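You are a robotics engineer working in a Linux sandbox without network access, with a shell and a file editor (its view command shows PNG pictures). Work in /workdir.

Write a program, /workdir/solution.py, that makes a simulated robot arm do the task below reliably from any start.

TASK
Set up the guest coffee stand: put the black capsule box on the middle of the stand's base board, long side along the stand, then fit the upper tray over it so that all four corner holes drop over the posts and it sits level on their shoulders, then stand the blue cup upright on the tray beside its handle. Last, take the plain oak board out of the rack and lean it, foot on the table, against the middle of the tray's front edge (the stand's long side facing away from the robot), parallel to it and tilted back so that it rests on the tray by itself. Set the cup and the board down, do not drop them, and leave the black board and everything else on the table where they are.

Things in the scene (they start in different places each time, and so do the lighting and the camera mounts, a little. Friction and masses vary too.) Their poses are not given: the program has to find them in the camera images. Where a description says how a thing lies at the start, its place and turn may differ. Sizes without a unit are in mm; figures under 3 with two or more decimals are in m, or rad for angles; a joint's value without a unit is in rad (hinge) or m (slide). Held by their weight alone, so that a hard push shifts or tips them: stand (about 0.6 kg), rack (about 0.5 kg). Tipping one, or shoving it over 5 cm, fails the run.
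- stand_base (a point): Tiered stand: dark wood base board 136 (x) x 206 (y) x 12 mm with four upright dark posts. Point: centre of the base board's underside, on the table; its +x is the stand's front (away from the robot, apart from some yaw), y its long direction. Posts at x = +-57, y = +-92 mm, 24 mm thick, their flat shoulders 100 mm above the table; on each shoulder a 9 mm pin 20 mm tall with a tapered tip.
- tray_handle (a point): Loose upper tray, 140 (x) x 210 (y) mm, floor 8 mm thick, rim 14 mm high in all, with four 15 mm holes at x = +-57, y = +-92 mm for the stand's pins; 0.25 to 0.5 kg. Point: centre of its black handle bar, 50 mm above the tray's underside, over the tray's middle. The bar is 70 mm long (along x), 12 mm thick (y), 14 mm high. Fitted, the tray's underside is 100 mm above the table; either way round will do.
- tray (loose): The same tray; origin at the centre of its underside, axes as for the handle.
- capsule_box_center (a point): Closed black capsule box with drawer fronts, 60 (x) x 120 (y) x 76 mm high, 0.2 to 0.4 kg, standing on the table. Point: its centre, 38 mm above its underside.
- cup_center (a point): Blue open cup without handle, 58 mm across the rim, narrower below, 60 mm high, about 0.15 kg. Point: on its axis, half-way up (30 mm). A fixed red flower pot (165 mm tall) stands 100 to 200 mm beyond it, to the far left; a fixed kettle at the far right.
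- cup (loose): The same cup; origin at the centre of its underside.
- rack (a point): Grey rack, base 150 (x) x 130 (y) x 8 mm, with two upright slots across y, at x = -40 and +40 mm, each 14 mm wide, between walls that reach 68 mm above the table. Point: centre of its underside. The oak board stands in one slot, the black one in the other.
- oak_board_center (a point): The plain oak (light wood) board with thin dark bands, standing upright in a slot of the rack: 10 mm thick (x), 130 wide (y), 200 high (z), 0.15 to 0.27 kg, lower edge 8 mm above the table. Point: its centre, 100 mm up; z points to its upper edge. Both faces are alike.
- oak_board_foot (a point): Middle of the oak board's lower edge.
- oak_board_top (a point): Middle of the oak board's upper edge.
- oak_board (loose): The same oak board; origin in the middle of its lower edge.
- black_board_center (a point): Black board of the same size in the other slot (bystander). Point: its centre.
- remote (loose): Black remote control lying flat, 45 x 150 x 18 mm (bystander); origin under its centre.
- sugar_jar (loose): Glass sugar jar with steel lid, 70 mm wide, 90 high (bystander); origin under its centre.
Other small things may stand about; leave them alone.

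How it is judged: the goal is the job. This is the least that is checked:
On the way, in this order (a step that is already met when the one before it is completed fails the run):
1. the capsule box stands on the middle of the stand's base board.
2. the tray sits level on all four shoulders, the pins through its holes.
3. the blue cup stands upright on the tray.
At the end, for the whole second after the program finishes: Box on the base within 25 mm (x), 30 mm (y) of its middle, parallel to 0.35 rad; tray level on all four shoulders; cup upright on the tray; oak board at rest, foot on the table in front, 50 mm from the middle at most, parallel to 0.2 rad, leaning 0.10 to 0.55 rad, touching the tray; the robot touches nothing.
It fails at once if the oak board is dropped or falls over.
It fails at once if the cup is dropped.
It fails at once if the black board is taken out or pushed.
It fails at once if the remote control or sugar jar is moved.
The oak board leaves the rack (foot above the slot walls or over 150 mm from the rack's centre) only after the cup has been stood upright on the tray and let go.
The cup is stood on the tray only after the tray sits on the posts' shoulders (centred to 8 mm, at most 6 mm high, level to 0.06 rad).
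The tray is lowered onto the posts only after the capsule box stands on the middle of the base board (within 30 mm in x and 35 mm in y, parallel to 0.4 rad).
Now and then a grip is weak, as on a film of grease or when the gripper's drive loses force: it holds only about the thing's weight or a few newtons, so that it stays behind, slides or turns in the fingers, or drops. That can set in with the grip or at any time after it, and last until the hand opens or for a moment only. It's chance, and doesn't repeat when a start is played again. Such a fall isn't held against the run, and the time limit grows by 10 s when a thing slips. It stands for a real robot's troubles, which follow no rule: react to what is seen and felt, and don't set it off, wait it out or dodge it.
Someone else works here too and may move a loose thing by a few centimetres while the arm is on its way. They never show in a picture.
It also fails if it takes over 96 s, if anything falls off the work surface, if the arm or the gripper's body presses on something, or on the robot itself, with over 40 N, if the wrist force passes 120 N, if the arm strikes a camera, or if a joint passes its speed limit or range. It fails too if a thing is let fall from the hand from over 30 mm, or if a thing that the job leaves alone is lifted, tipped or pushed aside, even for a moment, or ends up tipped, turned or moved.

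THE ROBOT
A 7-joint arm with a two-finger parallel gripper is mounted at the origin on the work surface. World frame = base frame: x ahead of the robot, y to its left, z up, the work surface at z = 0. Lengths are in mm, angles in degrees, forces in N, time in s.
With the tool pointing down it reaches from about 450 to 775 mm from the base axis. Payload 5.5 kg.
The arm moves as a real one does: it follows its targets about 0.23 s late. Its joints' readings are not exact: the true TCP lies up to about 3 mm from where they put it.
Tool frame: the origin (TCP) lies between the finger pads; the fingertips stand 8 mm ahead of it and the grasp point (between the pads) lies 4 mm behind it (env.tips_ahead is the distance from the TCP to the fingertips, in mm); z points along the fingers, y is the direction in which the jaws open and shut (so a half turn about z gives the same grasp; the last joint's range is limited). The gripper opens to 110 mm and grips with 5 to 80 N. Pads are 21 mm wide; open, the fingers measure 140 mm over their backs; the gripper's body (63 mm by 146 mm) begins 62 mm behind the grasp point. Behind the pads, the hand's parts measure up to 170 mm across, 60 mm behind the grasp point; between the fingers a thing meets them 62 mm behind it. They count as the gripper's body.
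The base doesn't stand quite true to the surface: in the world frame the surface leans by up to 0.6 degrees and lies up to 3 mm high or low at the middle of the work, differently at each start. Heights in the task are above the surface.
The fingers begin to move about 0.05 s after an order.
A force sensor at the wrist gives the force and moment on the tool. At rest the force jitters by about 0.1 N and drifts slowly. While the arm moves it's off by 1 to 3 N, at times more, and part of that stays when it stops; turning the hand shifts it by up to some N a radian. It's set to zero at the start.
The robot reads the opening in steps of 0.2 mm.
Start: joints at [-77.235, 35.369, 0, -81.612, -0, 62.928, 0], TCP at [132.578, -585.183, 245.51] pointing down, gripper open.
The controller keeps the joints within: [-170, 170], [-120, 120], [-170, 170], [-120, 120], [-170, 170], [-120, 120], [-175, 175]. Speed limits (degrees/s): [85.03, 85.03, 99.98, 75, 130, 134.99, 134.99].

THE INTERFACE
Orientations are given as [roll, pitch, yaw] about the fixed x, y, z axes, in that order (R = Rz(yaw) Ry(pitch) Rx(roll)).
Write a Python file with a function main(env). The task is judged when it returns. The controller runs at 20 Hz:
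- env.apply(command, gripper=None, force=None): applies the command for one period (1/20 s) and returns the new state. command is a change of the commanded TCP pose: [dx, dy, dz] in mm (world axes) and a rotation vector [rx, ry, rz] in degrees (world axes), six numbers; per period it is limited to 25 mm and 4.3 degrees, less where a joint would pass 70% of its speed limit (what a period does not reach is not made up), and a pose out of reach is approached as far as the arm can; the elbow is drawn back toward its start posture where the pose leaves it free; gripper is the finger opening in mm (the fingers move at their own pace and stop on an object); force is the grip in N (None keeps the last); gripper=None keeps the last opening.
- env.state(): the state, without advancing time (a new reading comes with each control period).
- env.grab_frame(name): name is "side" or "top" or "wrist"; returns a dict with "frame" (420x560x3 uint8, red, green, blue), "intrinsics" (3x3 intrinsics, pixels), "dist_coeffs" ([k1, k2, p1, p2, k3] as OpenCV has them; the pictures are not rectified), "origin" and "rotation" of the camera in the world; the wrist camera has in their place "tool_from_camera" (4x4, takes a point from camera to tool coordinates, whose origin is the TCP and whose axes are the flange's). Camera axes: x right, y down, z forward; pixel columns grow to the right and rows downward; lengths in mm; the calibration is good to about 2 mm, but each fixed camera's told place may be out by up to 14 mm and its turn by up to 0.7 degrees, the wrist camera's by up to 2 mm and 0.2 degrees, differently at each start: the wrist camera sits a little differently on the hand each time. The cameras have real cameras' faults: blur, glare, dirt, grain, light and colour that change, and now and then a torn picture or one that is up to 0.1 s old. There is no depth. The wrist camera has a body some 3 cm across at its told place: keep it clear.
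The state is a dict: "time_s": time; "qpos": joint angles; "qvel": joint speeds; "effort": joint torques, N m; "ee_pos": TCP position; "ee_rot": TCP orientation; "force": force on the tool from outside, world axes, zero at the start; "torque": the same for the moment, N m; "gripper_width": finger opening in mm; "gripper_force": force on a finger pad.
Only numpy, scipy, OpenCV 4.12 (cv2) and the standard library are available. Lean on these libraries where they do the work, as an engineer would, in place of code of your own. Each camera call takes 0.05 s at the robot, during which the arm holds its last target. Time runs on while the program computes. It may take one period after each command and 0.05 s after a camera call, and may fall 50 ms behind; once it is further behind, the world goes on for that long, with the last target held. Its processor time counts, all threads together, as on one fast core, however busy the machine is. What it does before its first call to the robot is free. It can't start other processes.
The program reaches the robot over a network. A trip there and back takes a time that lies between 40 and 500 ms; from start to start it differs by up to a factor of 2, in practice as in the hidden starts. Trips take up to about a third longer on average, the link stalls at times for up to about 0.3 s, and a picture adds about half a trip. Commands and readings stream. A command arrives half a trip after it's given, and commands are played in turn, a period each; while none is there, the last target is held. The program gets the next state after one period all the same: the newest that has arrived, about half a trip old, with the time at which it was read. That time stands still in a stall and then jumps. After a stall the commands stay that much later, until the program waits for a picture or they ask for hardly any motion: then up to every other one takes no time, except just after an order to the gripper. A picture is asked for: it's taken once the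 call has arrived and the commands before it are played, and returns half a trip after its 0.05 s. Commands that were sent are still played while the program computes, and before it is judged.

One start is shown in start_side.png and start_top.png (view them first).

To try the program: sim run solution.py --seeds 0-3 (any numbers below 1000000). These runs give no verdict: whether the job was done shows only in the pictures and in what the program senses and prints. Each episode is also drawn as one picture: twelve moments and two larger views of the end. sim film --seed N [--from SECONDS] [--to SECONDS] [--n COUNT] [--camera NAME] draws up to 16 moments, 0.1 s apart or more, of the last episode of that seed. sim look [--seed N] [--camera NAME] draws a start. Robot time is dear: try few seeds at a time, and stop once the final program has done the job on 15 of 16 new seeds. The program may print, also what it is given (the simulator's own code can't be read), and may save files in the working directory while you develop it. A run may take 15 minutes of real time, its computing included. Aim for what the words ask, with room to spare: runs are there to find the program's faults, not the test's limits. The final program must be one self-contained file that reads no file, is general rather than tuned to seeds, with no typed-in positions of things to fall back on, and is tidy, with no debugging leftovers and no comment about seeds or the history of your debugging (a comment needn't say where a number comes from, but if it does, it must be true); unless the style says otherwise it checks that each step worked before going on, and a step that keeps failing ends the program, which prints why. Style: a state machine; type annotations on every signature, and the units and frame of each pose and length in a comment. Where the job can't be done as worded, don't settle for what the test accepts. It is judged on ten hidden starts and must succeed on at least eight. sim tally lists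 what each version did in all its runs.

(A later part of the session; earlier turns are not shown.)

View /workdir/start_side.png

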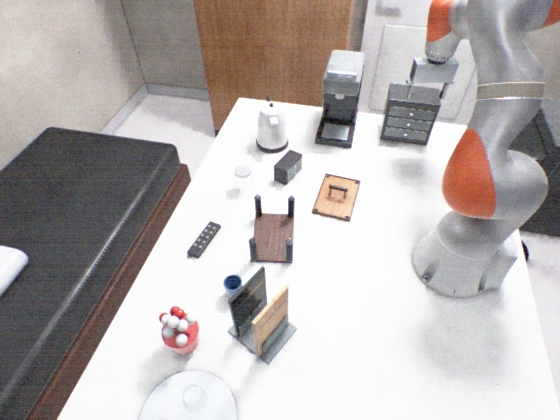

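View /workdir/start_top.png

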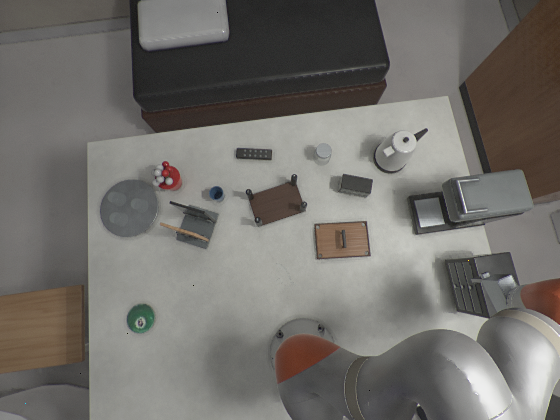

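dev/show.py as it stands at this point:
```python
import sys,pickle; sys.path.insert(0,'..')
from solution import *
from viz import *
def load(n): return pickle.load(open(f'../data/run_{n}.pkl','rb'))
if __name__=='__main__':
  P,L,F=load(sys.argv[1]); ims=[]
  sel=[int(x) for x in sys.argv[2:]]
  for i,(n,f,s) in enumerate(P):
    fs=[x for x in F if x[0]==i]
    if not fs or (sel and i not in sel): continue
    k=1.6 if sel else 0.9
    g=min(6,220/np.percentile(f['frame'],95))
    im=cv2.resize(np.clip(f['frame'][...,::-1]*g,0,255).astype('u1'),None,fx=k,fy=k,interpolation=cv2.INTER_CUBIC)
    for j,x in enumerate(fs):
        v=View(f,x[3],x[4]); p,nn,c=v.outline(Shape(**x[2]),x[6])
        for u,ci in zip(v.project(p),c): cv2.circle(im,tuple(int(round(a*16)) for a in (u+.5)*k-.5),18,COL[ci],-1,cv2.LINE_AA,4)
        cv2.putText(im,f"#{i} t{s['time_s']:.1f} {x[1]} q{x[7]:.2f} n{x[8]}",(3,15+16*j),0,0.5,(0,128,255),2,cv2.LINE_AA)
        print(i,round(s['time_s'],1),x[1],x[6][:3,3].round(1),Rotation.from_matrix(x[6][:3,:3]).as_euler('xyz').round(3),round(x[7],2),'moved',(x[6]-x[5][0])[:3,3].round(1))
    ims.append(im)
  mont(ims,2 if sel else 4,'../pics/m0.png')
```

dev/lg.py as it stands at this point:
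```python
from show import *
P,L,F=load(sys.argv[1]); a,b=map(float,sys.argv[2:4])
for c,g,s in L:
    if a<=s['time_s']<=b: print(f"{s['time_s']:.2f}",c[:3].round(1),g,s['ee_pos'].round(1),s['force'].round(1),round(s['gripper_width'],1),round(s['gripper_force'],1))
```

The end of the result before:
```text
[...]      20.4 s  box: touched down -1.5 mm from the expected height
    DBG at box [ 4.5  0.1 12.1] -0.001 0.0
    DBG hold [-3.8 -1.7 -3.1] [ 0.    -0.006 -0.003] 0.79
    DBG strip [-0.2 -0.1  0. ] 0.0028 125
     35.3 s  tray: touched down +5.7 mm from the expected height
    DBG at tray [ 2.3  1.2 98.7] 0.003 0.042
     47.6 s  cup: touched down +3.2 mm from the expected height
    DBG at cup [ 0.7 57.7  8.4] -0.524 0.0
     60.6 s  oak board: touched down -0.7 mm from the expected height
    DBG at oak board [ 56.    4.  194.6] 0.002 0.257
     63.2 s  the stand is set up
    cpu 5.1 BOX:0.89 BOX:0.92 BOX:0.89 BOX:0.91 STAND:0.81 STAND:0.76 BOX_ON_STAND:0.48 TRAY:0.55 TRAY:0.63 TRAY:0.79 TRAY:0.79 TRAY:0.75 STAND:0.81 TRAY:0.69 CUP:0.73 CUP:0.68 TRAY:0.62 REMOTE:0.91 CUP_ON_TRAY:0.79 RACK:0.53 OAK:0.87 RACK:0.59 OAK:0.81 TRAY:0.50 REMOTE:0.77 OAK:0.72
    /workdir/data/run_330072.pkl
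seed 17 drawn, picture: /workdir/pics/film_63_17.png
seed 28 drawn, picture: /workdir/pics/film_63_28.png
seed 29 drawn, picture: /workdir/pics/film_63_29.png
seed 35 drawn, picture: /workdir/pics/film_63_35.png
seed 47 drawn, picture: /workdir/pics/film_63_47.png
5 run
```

```bash
cd /workdir/dev; python3 show.py 311518 2 3 6 9; mv ../pics/m0.png ../pics/a.png; python3 show.py 330072 9 10 11 12 14 15; python3 lg.py 330072 34.2 36.2
```

View /workdir/pics/a.png

View /workdir/pics/m0.png

```text
2 5.7 BOX [ 609.  -296.9   -0.8] [ 0.001 -0.    -0.007] 0.64 moved [ 45.8 -45.1  -0.8]
3 7.5 BOX [ 6.101e+02 -2.979e+02 -1.000e-01] [0.    0.    0.004] 0.72 moved [ 1.1 -1.   0.7]
6 19.2 BOX_ON_STAND [533.8 143.8  12.7] [-0.    0.   -0.25] 0.36 moved [ 7.8 -3.  -0.9]
9 21.0 BOX [5.207e+02 1.756e+02 4.000e-01] [ 0.     0.    -0.243] 0.37 moved [-5.3 28.8  0. ]
9 21.0 BOX_ON_STAND [537.8 144.7  12. ] [ 0.    0.   -0.24] 0.35 moved [ 7.5  0.4 -0.3]
9 25.9 TRAY [ 364.7 -317.3   -2.6] [-0.     0.     0.207] 0.55 moved [ 2.5 -3.2  1. ]
10 27.5 TRAY [ 364.4 -317.    -2.3] [-0.001  0.     0.205] 0.63 moved [-0.3  0.3  0.3]
11 32.4 TRAY [513.9  10.1 139.4] [-0.    -0.006 -0.212] 0.79 moved [-4.1 -0.9 -3.1]
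11 32.4 TRAY [513.9  10.1 139.4] [-0.    -0.005 -0.212] 0.79 moved [-4.1 -0.9  3.9]
11 32.4 TRAY [514.2  12.7 135.7] [-0.    -0.005 -0.211] 0.75 moved [-3.8  1.7  7.1]
11 32.4 STAND [553.1   3.6  -5.4] [-0.     0.    -0.206] 0.81 moved [-0.2 -0.   0. ]
12 37.1 TRAY [555.6   4.3  93.3] [-0.021  0.037 -0.203] 0.69 moved [ 2.5  0.7 -1.3]
14 41.3 CUP [517.2 190.1  -4. ] [0. 0. 0.] 0.68 moved [-1.4 -1.6 -0.4]
15 45.5 TRAY [553.5  12.3  93. ] [-0.    -0.    -0.206] 0.62 moved [-2.1  8.  -0.3]
15 45.5 REMOTE [792.5 117.2  -3.5] [ 0.    -0.     0.256] 0.91 moved [-11.7   7.9  -0. ]
34.21 [ 0.   0.  -0.8] None [557.3   4.5 162.8] [ 0.3  0.4 -2.8] 11.9 20.0
34.26 [ 0.   0.  -0.8] None [557.3   4.5 162.1] [ 0.5  0.3 -2.5] 11.9 20.0
34.30 [ 0.   0.  -0.8] None [557.3   4.4 161.5] [ 0.1  0.7 -2.5] 11.9 20.0
34.36 [ 0.   0.  -0.8] None [557.3   4.5 160.6] [ 0.1  0.4 -1.9] 11.9 20.0
34.39 [ 0.   0.  -0.8] None [557.3   4.4 160.1] [-0.1  0.4 -2. ] 11.9 20.0
34.46 [ 0.   0.  -0.8] None [557.3   4.5 159.1] [-0.6  0.7 -1.6] 11.9 20.0
34.51 [ 0.   0.  -0.8] None [557.3   4.4 158.3] [-0.3  0.9 -1.3] 11.9 20.0
34.55 [ 0.   0.  -0.8] None [557.3   4.4 157.6] [-0.2  0.3 -2.7] 11.9 20.0
34.60 [ 0.   0.  -0.8] None [557.3   4.5 156.8] [ 0.   0.4 -2.7] 11.9 20.0
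34.66 [ 0.   0.  -0.8] None [557.3   4.4 155.9] [ 0.2  0.5 -2.3] 11.9 20.0
34.70 [ 0.   0.  -0.8] None [557.3   4.4 155.2] [ 0.4  0.6 -2.6] 11.9 20.0
34.76 [ 0.   0.  -0.8] None [557.3   4.5 154.3] [-0.   0.5 -2.2] 11.9 20.0
34.81 [ 0.   0.  -0.8] None [557.3   4.4 153.5] [-0.1  0.6 -2.5] 11.9 20.0
34.86 [ 0.   0.  -0.8] None [557.3   4.4 152.7] [ 0.   0.7 -2.3] 11.9 20.0
34.91 [ 0.   0.  -0.8] None [557.3   4.4 151.9] [-0.2  0.2 -2.4] 11.9 20.0
34.96 [ 0.   0.  -0.8] None [557.3   4.4 151.1] [ 0.1  0.2 -2.3] 11.9 20.0
35.01 [ 0.   0.  -0.8] None [557.3   4.4 150.3] [ 0.4  0.2 -2.4] 11.9 20.0
35.05 [ 0.   0.  -0.8] None [557.3   4.4 149.6] [ 0.4  0.2 -2.6] 11.9 20.0
35.10 [ 0.   0.  -0.8] None [557.3   4.4 148.8] [ 0.2 -0.  -2.4] 11.9 20.0
35.16 [ 0.   0.  -0.8] None [557.3   4.4 147.9] [ 0.2 -0.2 -2.9] 11.9 20.0
35.21 [ 0.   0.  -0.8] None [557.3   4.4 147.1] [-0.8 -0.2 -1.8] 11.9 20.0
35.25 [ 0.   0.  -0.8] None [557.2   4.4 146.5] [-4.6  0.6  4.7] 11.9 20.0
35.29 [-0.2 -0.   3.5] None [557.1   4.5 145.9] [-5.5  0.5  6.7] 11.9 20.0
35.36 [0. 0. 0.] 44 [556.9   4.5 145.1] [-12.7   0.9  26.4] 11.9 20.0
35.40 [0. 0. 0.] None [557.1   4.5 144.6] [-9.5  0.3 28.1] 11.9 20.0
35.46 [0. 0. 0.] None [557.4   4.4 144.2] [5.1 0.7 1.1] 12.5 0.0
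35.51 [0. 0. 0.] None [557.3   4.4 143.9] [ 0.7  0.4 -0.6] 23.5 0.0
35.56 [0. 0. 0.] None [557.3   4.4 144. ] [ 0.6  0.3 -0. ] 36.5 0.0
35.61 [0. 0. 0.] None [557.3   4.4 144.2] [0.6 0.3 0.1] 41.4 0.0
35.66 [0. 0. 0.] None [557.2   4.4 144.4] [ 0.6  0.3 -0.1] 43.0 0.0
35.71 [0.  0.  2.5] None [557.2   4.4 144.5] [ 0.7  0.3 -0.2] 43.7 0.0
35.76 [0. 0. 5.] None [557.2   4.5 144.7] [0.6 0.3 0.1] 43.9 0.0
35.80 [0.  0.  7.5] None [557.2   4.4 144.7] [ 0.7  0.4 -0.1] 43.9 0.0
35.86 [ 0.  0. 10.] None [557.2   4.4 145. ] [ 0.7  0.6 -0.9] 43.9 0.0
35.91 [0.  0.  8.8] None [557.1   4.4 146. ] [ 0.6  0.3 -1.4] 43.9 0.0
35.95 [0.  0.  6.2] None [557.1   4.4 147.7] [ 0.3  0.1 -1.9] 43.9 0.0
36.01 [0.  0.  3.8] None [557.1   4.4 151.9] [-0.   0.9 -2.4] 43.9 0.0
36.06 [0.  0.  1.2] None [557.2   4.5 157.1] [ 0.4  0.6 -1.4] 43.9 0.0
36.11 [0. 0. 7.] None [557.3   4.4 163.2] [0.7 0.8 0.3] 43.9 0.0
36.16 [ 0.  0. 14.] None [557.4   4.4 169.5] [0.  0.6 0.7] 43.9 0.0
```

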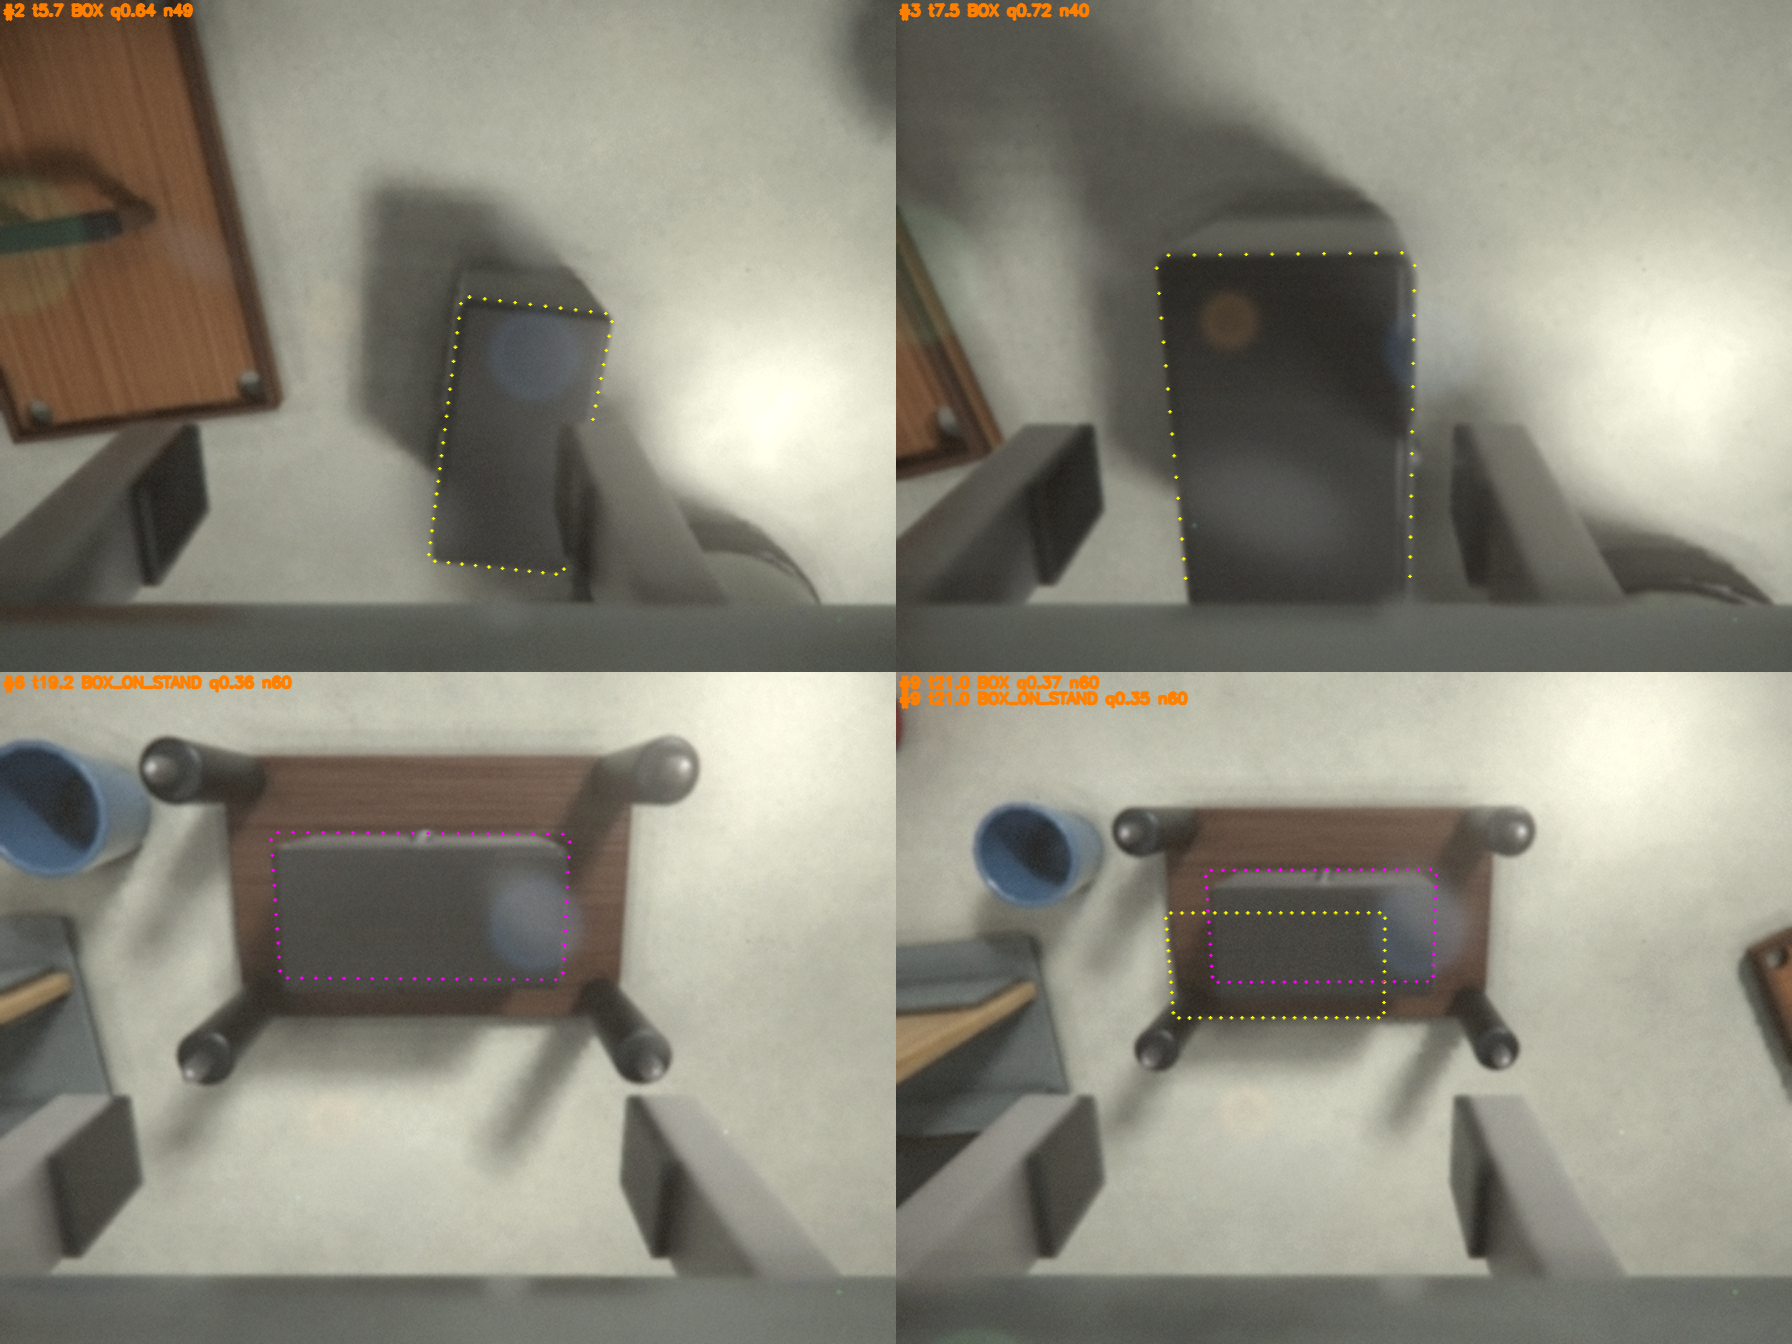

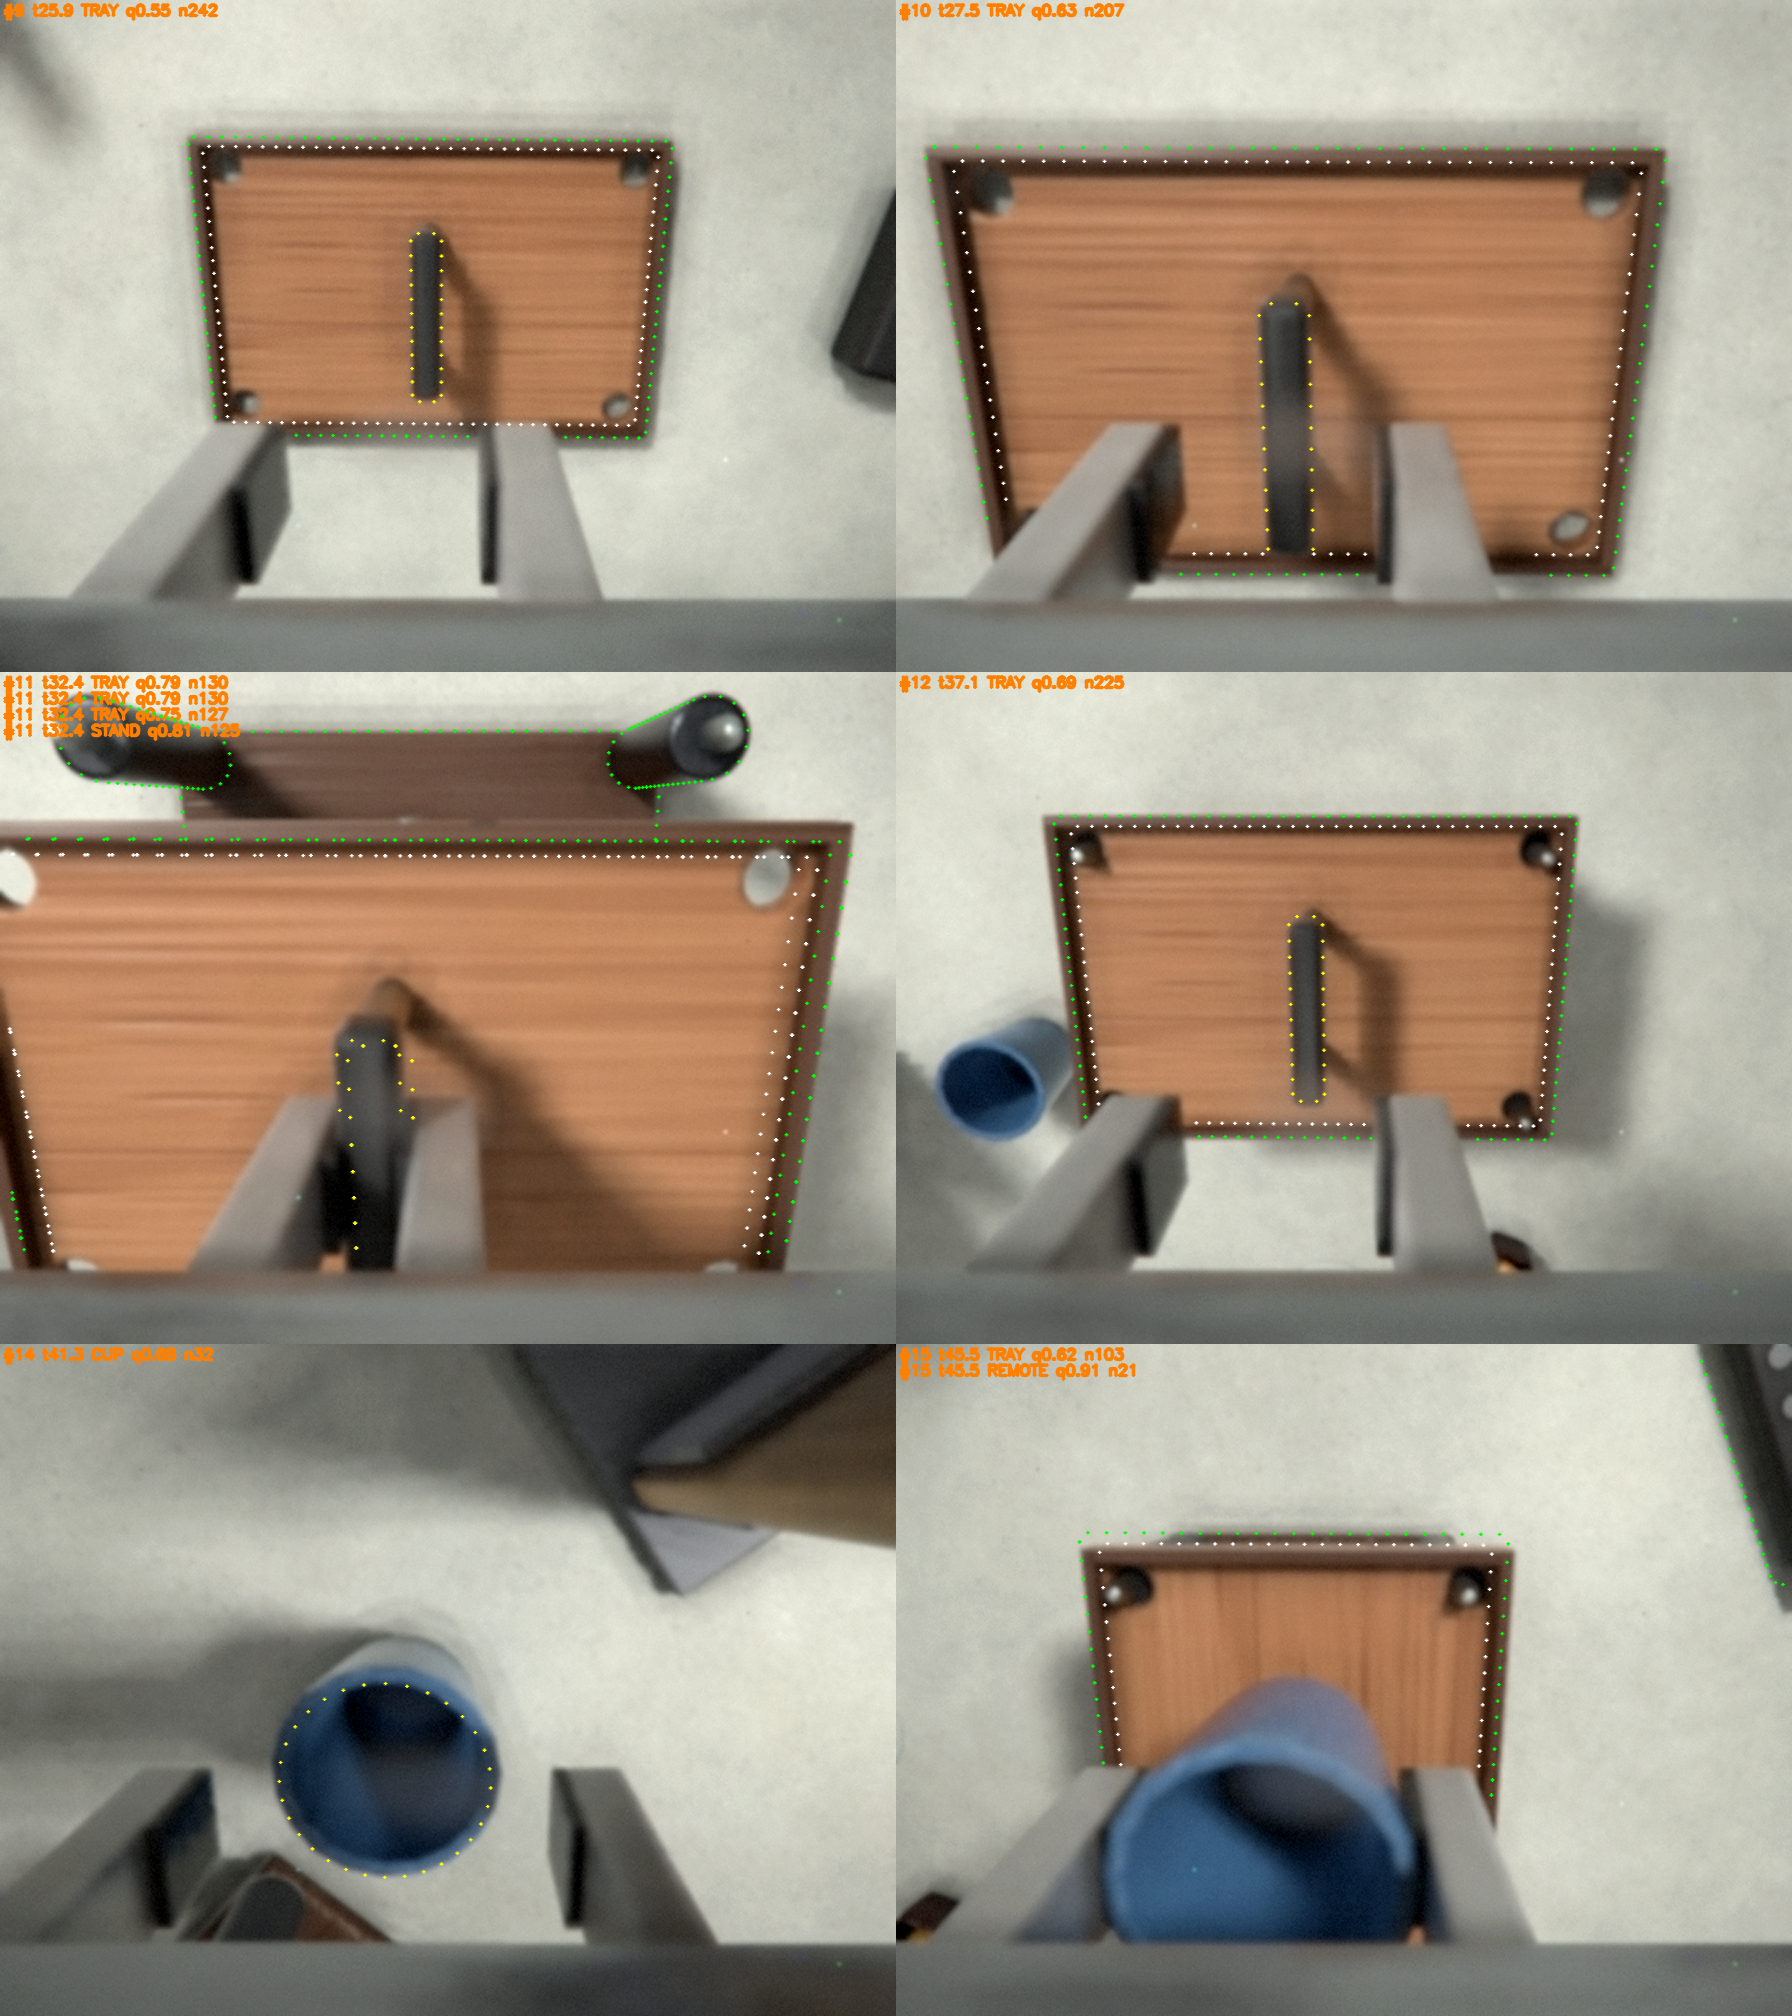

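```bash
cd /workdir/dev; cat > t8.py <<'E'
from show import *
import glob
body=block(140,210,0,8,UNSEEN)+block(70,12,43,57,UNSEEN); hd=marking(rectangle(0,0,56,70,12),NOT_RED)
out=marking(rectangle(0,0,14,140,210),DARK); k=np.abs(out.points[:,1])>66
ends=Shape([],out.points[k],out.tangents[k],out.normals[k],out.channels[k])
T1=body+hd+out; T2=body+hd+ends
B=[BOX_ON_STAND,block(60,120,0,76,BLUE)]
for mode in ('box','held','tray'):
 print(mode)
 for p in sorted(glob.glob('../data/run_*')):
    P,L,F=pickle.load(open(p,'rb')); seen=set(); o=''
    for x in F:
        a=x[5]
        if (x[0],x[1]) in seen: continue
        seen.add((x[0],x[1]))
        if mode=='box' and x[1]=='BOX_ON_STAND' and not o:
            v=View(P[x[0]][1],x[3],x[4])
            for sh in B:
                f=v.find(sh,*a); n=v.find(sh,shifted(a[0],a[0][:3,0]*-45),10,*a[2:]); o+=f" | {(inverse(a[0])@f.pose)[:3,3].round(1)} q{f.quality:.2f} null{n.quality:.2f}"
        if mode=='held' and x[1]=='TRAY' and x[9]=='refine':
            v=View(P[x[0]][1],x[3],x[4])
            for sh in (T1,T2):
                fs=[v.refine(sh,shifted(a[0],-s*UP),HELD) for s in (0,7,14)]; f=fs[0]; e=inverse(a[0])@f.pose
                o+=f" | {e[:3,3].round(1)} {Rotation.from_matrix(e[:3,:3]).as_rotvec().round(3)} q{[round(f.quality,2) for f in fs]} n{f.count}"
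        if mode=='tray' and x[1]=='TRAY' and x[9]=='find':
            v=View(P[x[0]][1],x[3],x[4]); f=v.find(T1,*a); o+=f" | {(f.pose-x[6])[:3,3].round(1)} t{tilt_of(f.pose):.3f} q{f.quality:.2f} n{f.count}"
    print(p[-10:-4],o)
E
python3 t8.py
```

```text
box
288646  | [-0.6  0.6 -1.8] q0.55 null0.14 | [ 1.1 -0.   1.1] q0.58 null0.12
301384  | [ 4.7 -0.5  1.2] q0.56 null0.29 | [ 5.3 -0.6  2. ] q0.66 null0.12
303338  | [-0.8 -0.9 -3.4] q0.63 null0.15 | [0.7 0.7 1.9] q0.66 null0.16
311518  | [ 8.3 -1.  -0.9] q0.36 null0.07 | [ 3.7 -0.9 -1.1] q0.49 null0.07
319594  | [-0.4  2.1 -2.6] q0.63 null0.13 | [ 0.2  2.2 -2.1] q0.71 null0.13
321644  | [ 1.1 -2.4 -2.8] q0.80 null0.14 | [ 0.9 -2.3 -3.2] q0.67 null0.18
330072  | [ 6.9 -2.  -1.8] q0.48 null0.13 | [ 2.7 -1.6  0.1] q0.69 null0.15
330119  | [ 6.5 -1.   1.2] q0.45 null0.12 | [ 1.5 -0.6  2.4] q0.67 null0.17
331359  | [ 5.3 -1.9  0.8] q0.54 null0.11 | [ 4.2 -0.7 -2.9] q0.80 null0.15
held
288646  | [ 0.5 -0.8  0.5] [-0.    -0.01   0.001] q[0.7, 0.63, 0.7] n62 | [ 0.5 -0.7  0.6] [-0.    -0.009  0.001] q[0.89, 0.67, 0.89] n39
301384  | [ 0.1  1.3 -1.3] [-0.    -0.013  0.002] q[0.66, 0.66, 0.66] n61 | [ 0.1  1.3 -1.3] [-0.    -0.013  0.001] q[0.83, 0.83, 0.83] n38
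303338  | [-0.1 -0.5 -0. ] [-0.    -0.008 -0.003] q[0.74, 0.74, 0.65] n62 | [ 0.  -0.5 -0. ] [-0.    -0.008 -0.003] q[0.87, 0.87, 0.73] n39
311518 
319594  | [-0.2  0.1  0.2] [ 0.    -0.006  0.002] q[0.72, 0.71, 0.7] n61 | [-0.   0.1  0.1] [-0.    -0.006  0.002] q[0.87, 0.84, 0.83] n37
321644  | [-2.3  0.6 -0.4] [ 0.     0.003 -0.008] q[0.84, 0.78, 0.82] n58 | [-2.3  0.6 -0.5] [ 0.     0.002 -0.007] q[0.93, 0.83, 0.9] n35
330072  | [ 0.3 -0.1  0.5] [-0.     0.003 -0.001] q[0.7, 0.7, 0.65] n61 | [ 0.4 -0.1  0.4] [-0.     0.003 -0.001] q[0.88, 0.88, 0.79] n38
330119  | [-0.1 -0.5 -0.2] [ 0.    -0.002  0.002] q[0.78, 0.78, 0.73] n63 | [ 0.2 -0.5 -0.2] [ 0.    -0.002  0.002] q[0.89, 0.88, 0.81] n40
331359  | [ 0.1 -0.3  0.1] [-0.     0.006 -0.002] q[0.75, 0.75, 0.71] n61 | [ 0.1 -0.3  0.1] [-0.     0.005 -0.002] q[0.91, 0.89, 0.86] n38
tray
288646  | [ 1.2 -0.3  0.2] t0.001 q0.72 n131 | [ 0.5 -0.2  0.3] t0.000 q0.76 n117 | [0.1 0.1 0.5] t0.006 q0.83 n125 | [0.1 0.5 0. ] t0.000 q0.69 n53 | [-0.6  0.2  0. ] t0.000 q0.59 n60
301384  | [-0.  -0.2  0.5] t0.006 q0.83 n144 | [ 0.2 -0.1 -0.1] t0.014 q0.93 n119 | [ 0.2 -0.1  0.2] t0.023 q0.96 n124 | [-0.  -6.1 -0. ] t0.000 q0.91 n50 | [-0.2 -0.7 -0.1] t0.000 q0.61 n57
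303338  | [0.1 0.  0.4] t0.003 q0.87 n133 | [0.1 0.  0.1] t0.010 q0.85 n119 | [ 0.4 -0.1  1.4] t0.001 q0.84 n144 | [ 0.3 -0.   0.4] t0.003 q0.83 n130 | [0.  0.  0.1] t0.009 q0.85 n119 | [-0.  -0.   0.2] t0.013 q0.94 n125 | [ 0.5  2.8 -0. ] t0.000 q0.71 n53 | [-0.2  0.1  0. ] t0.000 q0.79 n60
311518 
319594  | [8.3 2.  0.8] t0.005 q0.66 n144 | [ 0.   0.1 -0. ] t0.010 q0.90 n119 | [0.1 0.  0.1] t0.016 q0.93 n125 | [-0.   0.1  0. ] t0.000 q0.91 n51 | [-0.1  0.   0. ] t0.000 q0.84 n60
321644  | [ 0.1  0.1 -0.4] t0.006 q0.84 n138 | [ 0.  -0.1  0.1] t0.008 q0.86 n120 | [1.4 1.  5. ] t0.013 q0.85 n124 | [-1.2  0.5 -0.7] t0.000 q0.70 n77 | [ 0.1  0.1 -0. ] t0.000 q0.67 n57
330072  | [-1.  -2.2  6.6] t0.004 q0.66 n129 | [ 0.  -0.1  0.2] t0.002 q0.81 n119 | [0.8 0.8 4.1] t0.003 q0.92 n126 | [ 2.1 -0.7  0.3] t0.000 q0.65 n53 | [ 0.5  0.6 -0.1] t0.000 q0.72 n60
330119  | [ 0.1 -0.1  0.1] t0.003 q0.91 n130 | [ 0.1 -0.   0. ] t0.006 q0.92 n119 | [ 0.1 -0.1  0.1] t0.007 q0.95 n126 | [-0.1  0.2  0. ] t0.000 q0.79 n52 | [-0.1  0.   0. ] t0.000 q0.71 n59
331359  | [-0.2 -0.2  0.4] t0.002 q0.81 n132 | [6.4 0.  0.1] t0.003 q0.76 n121 | [ 0.  -0.1  0.3] t0.008 q0.88 n124 | [ 0.  -0.1  0. ] t0.000 q0.80 n52 | [ 0.1  0.  -0. ] t0.000 q0.81 n60
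```

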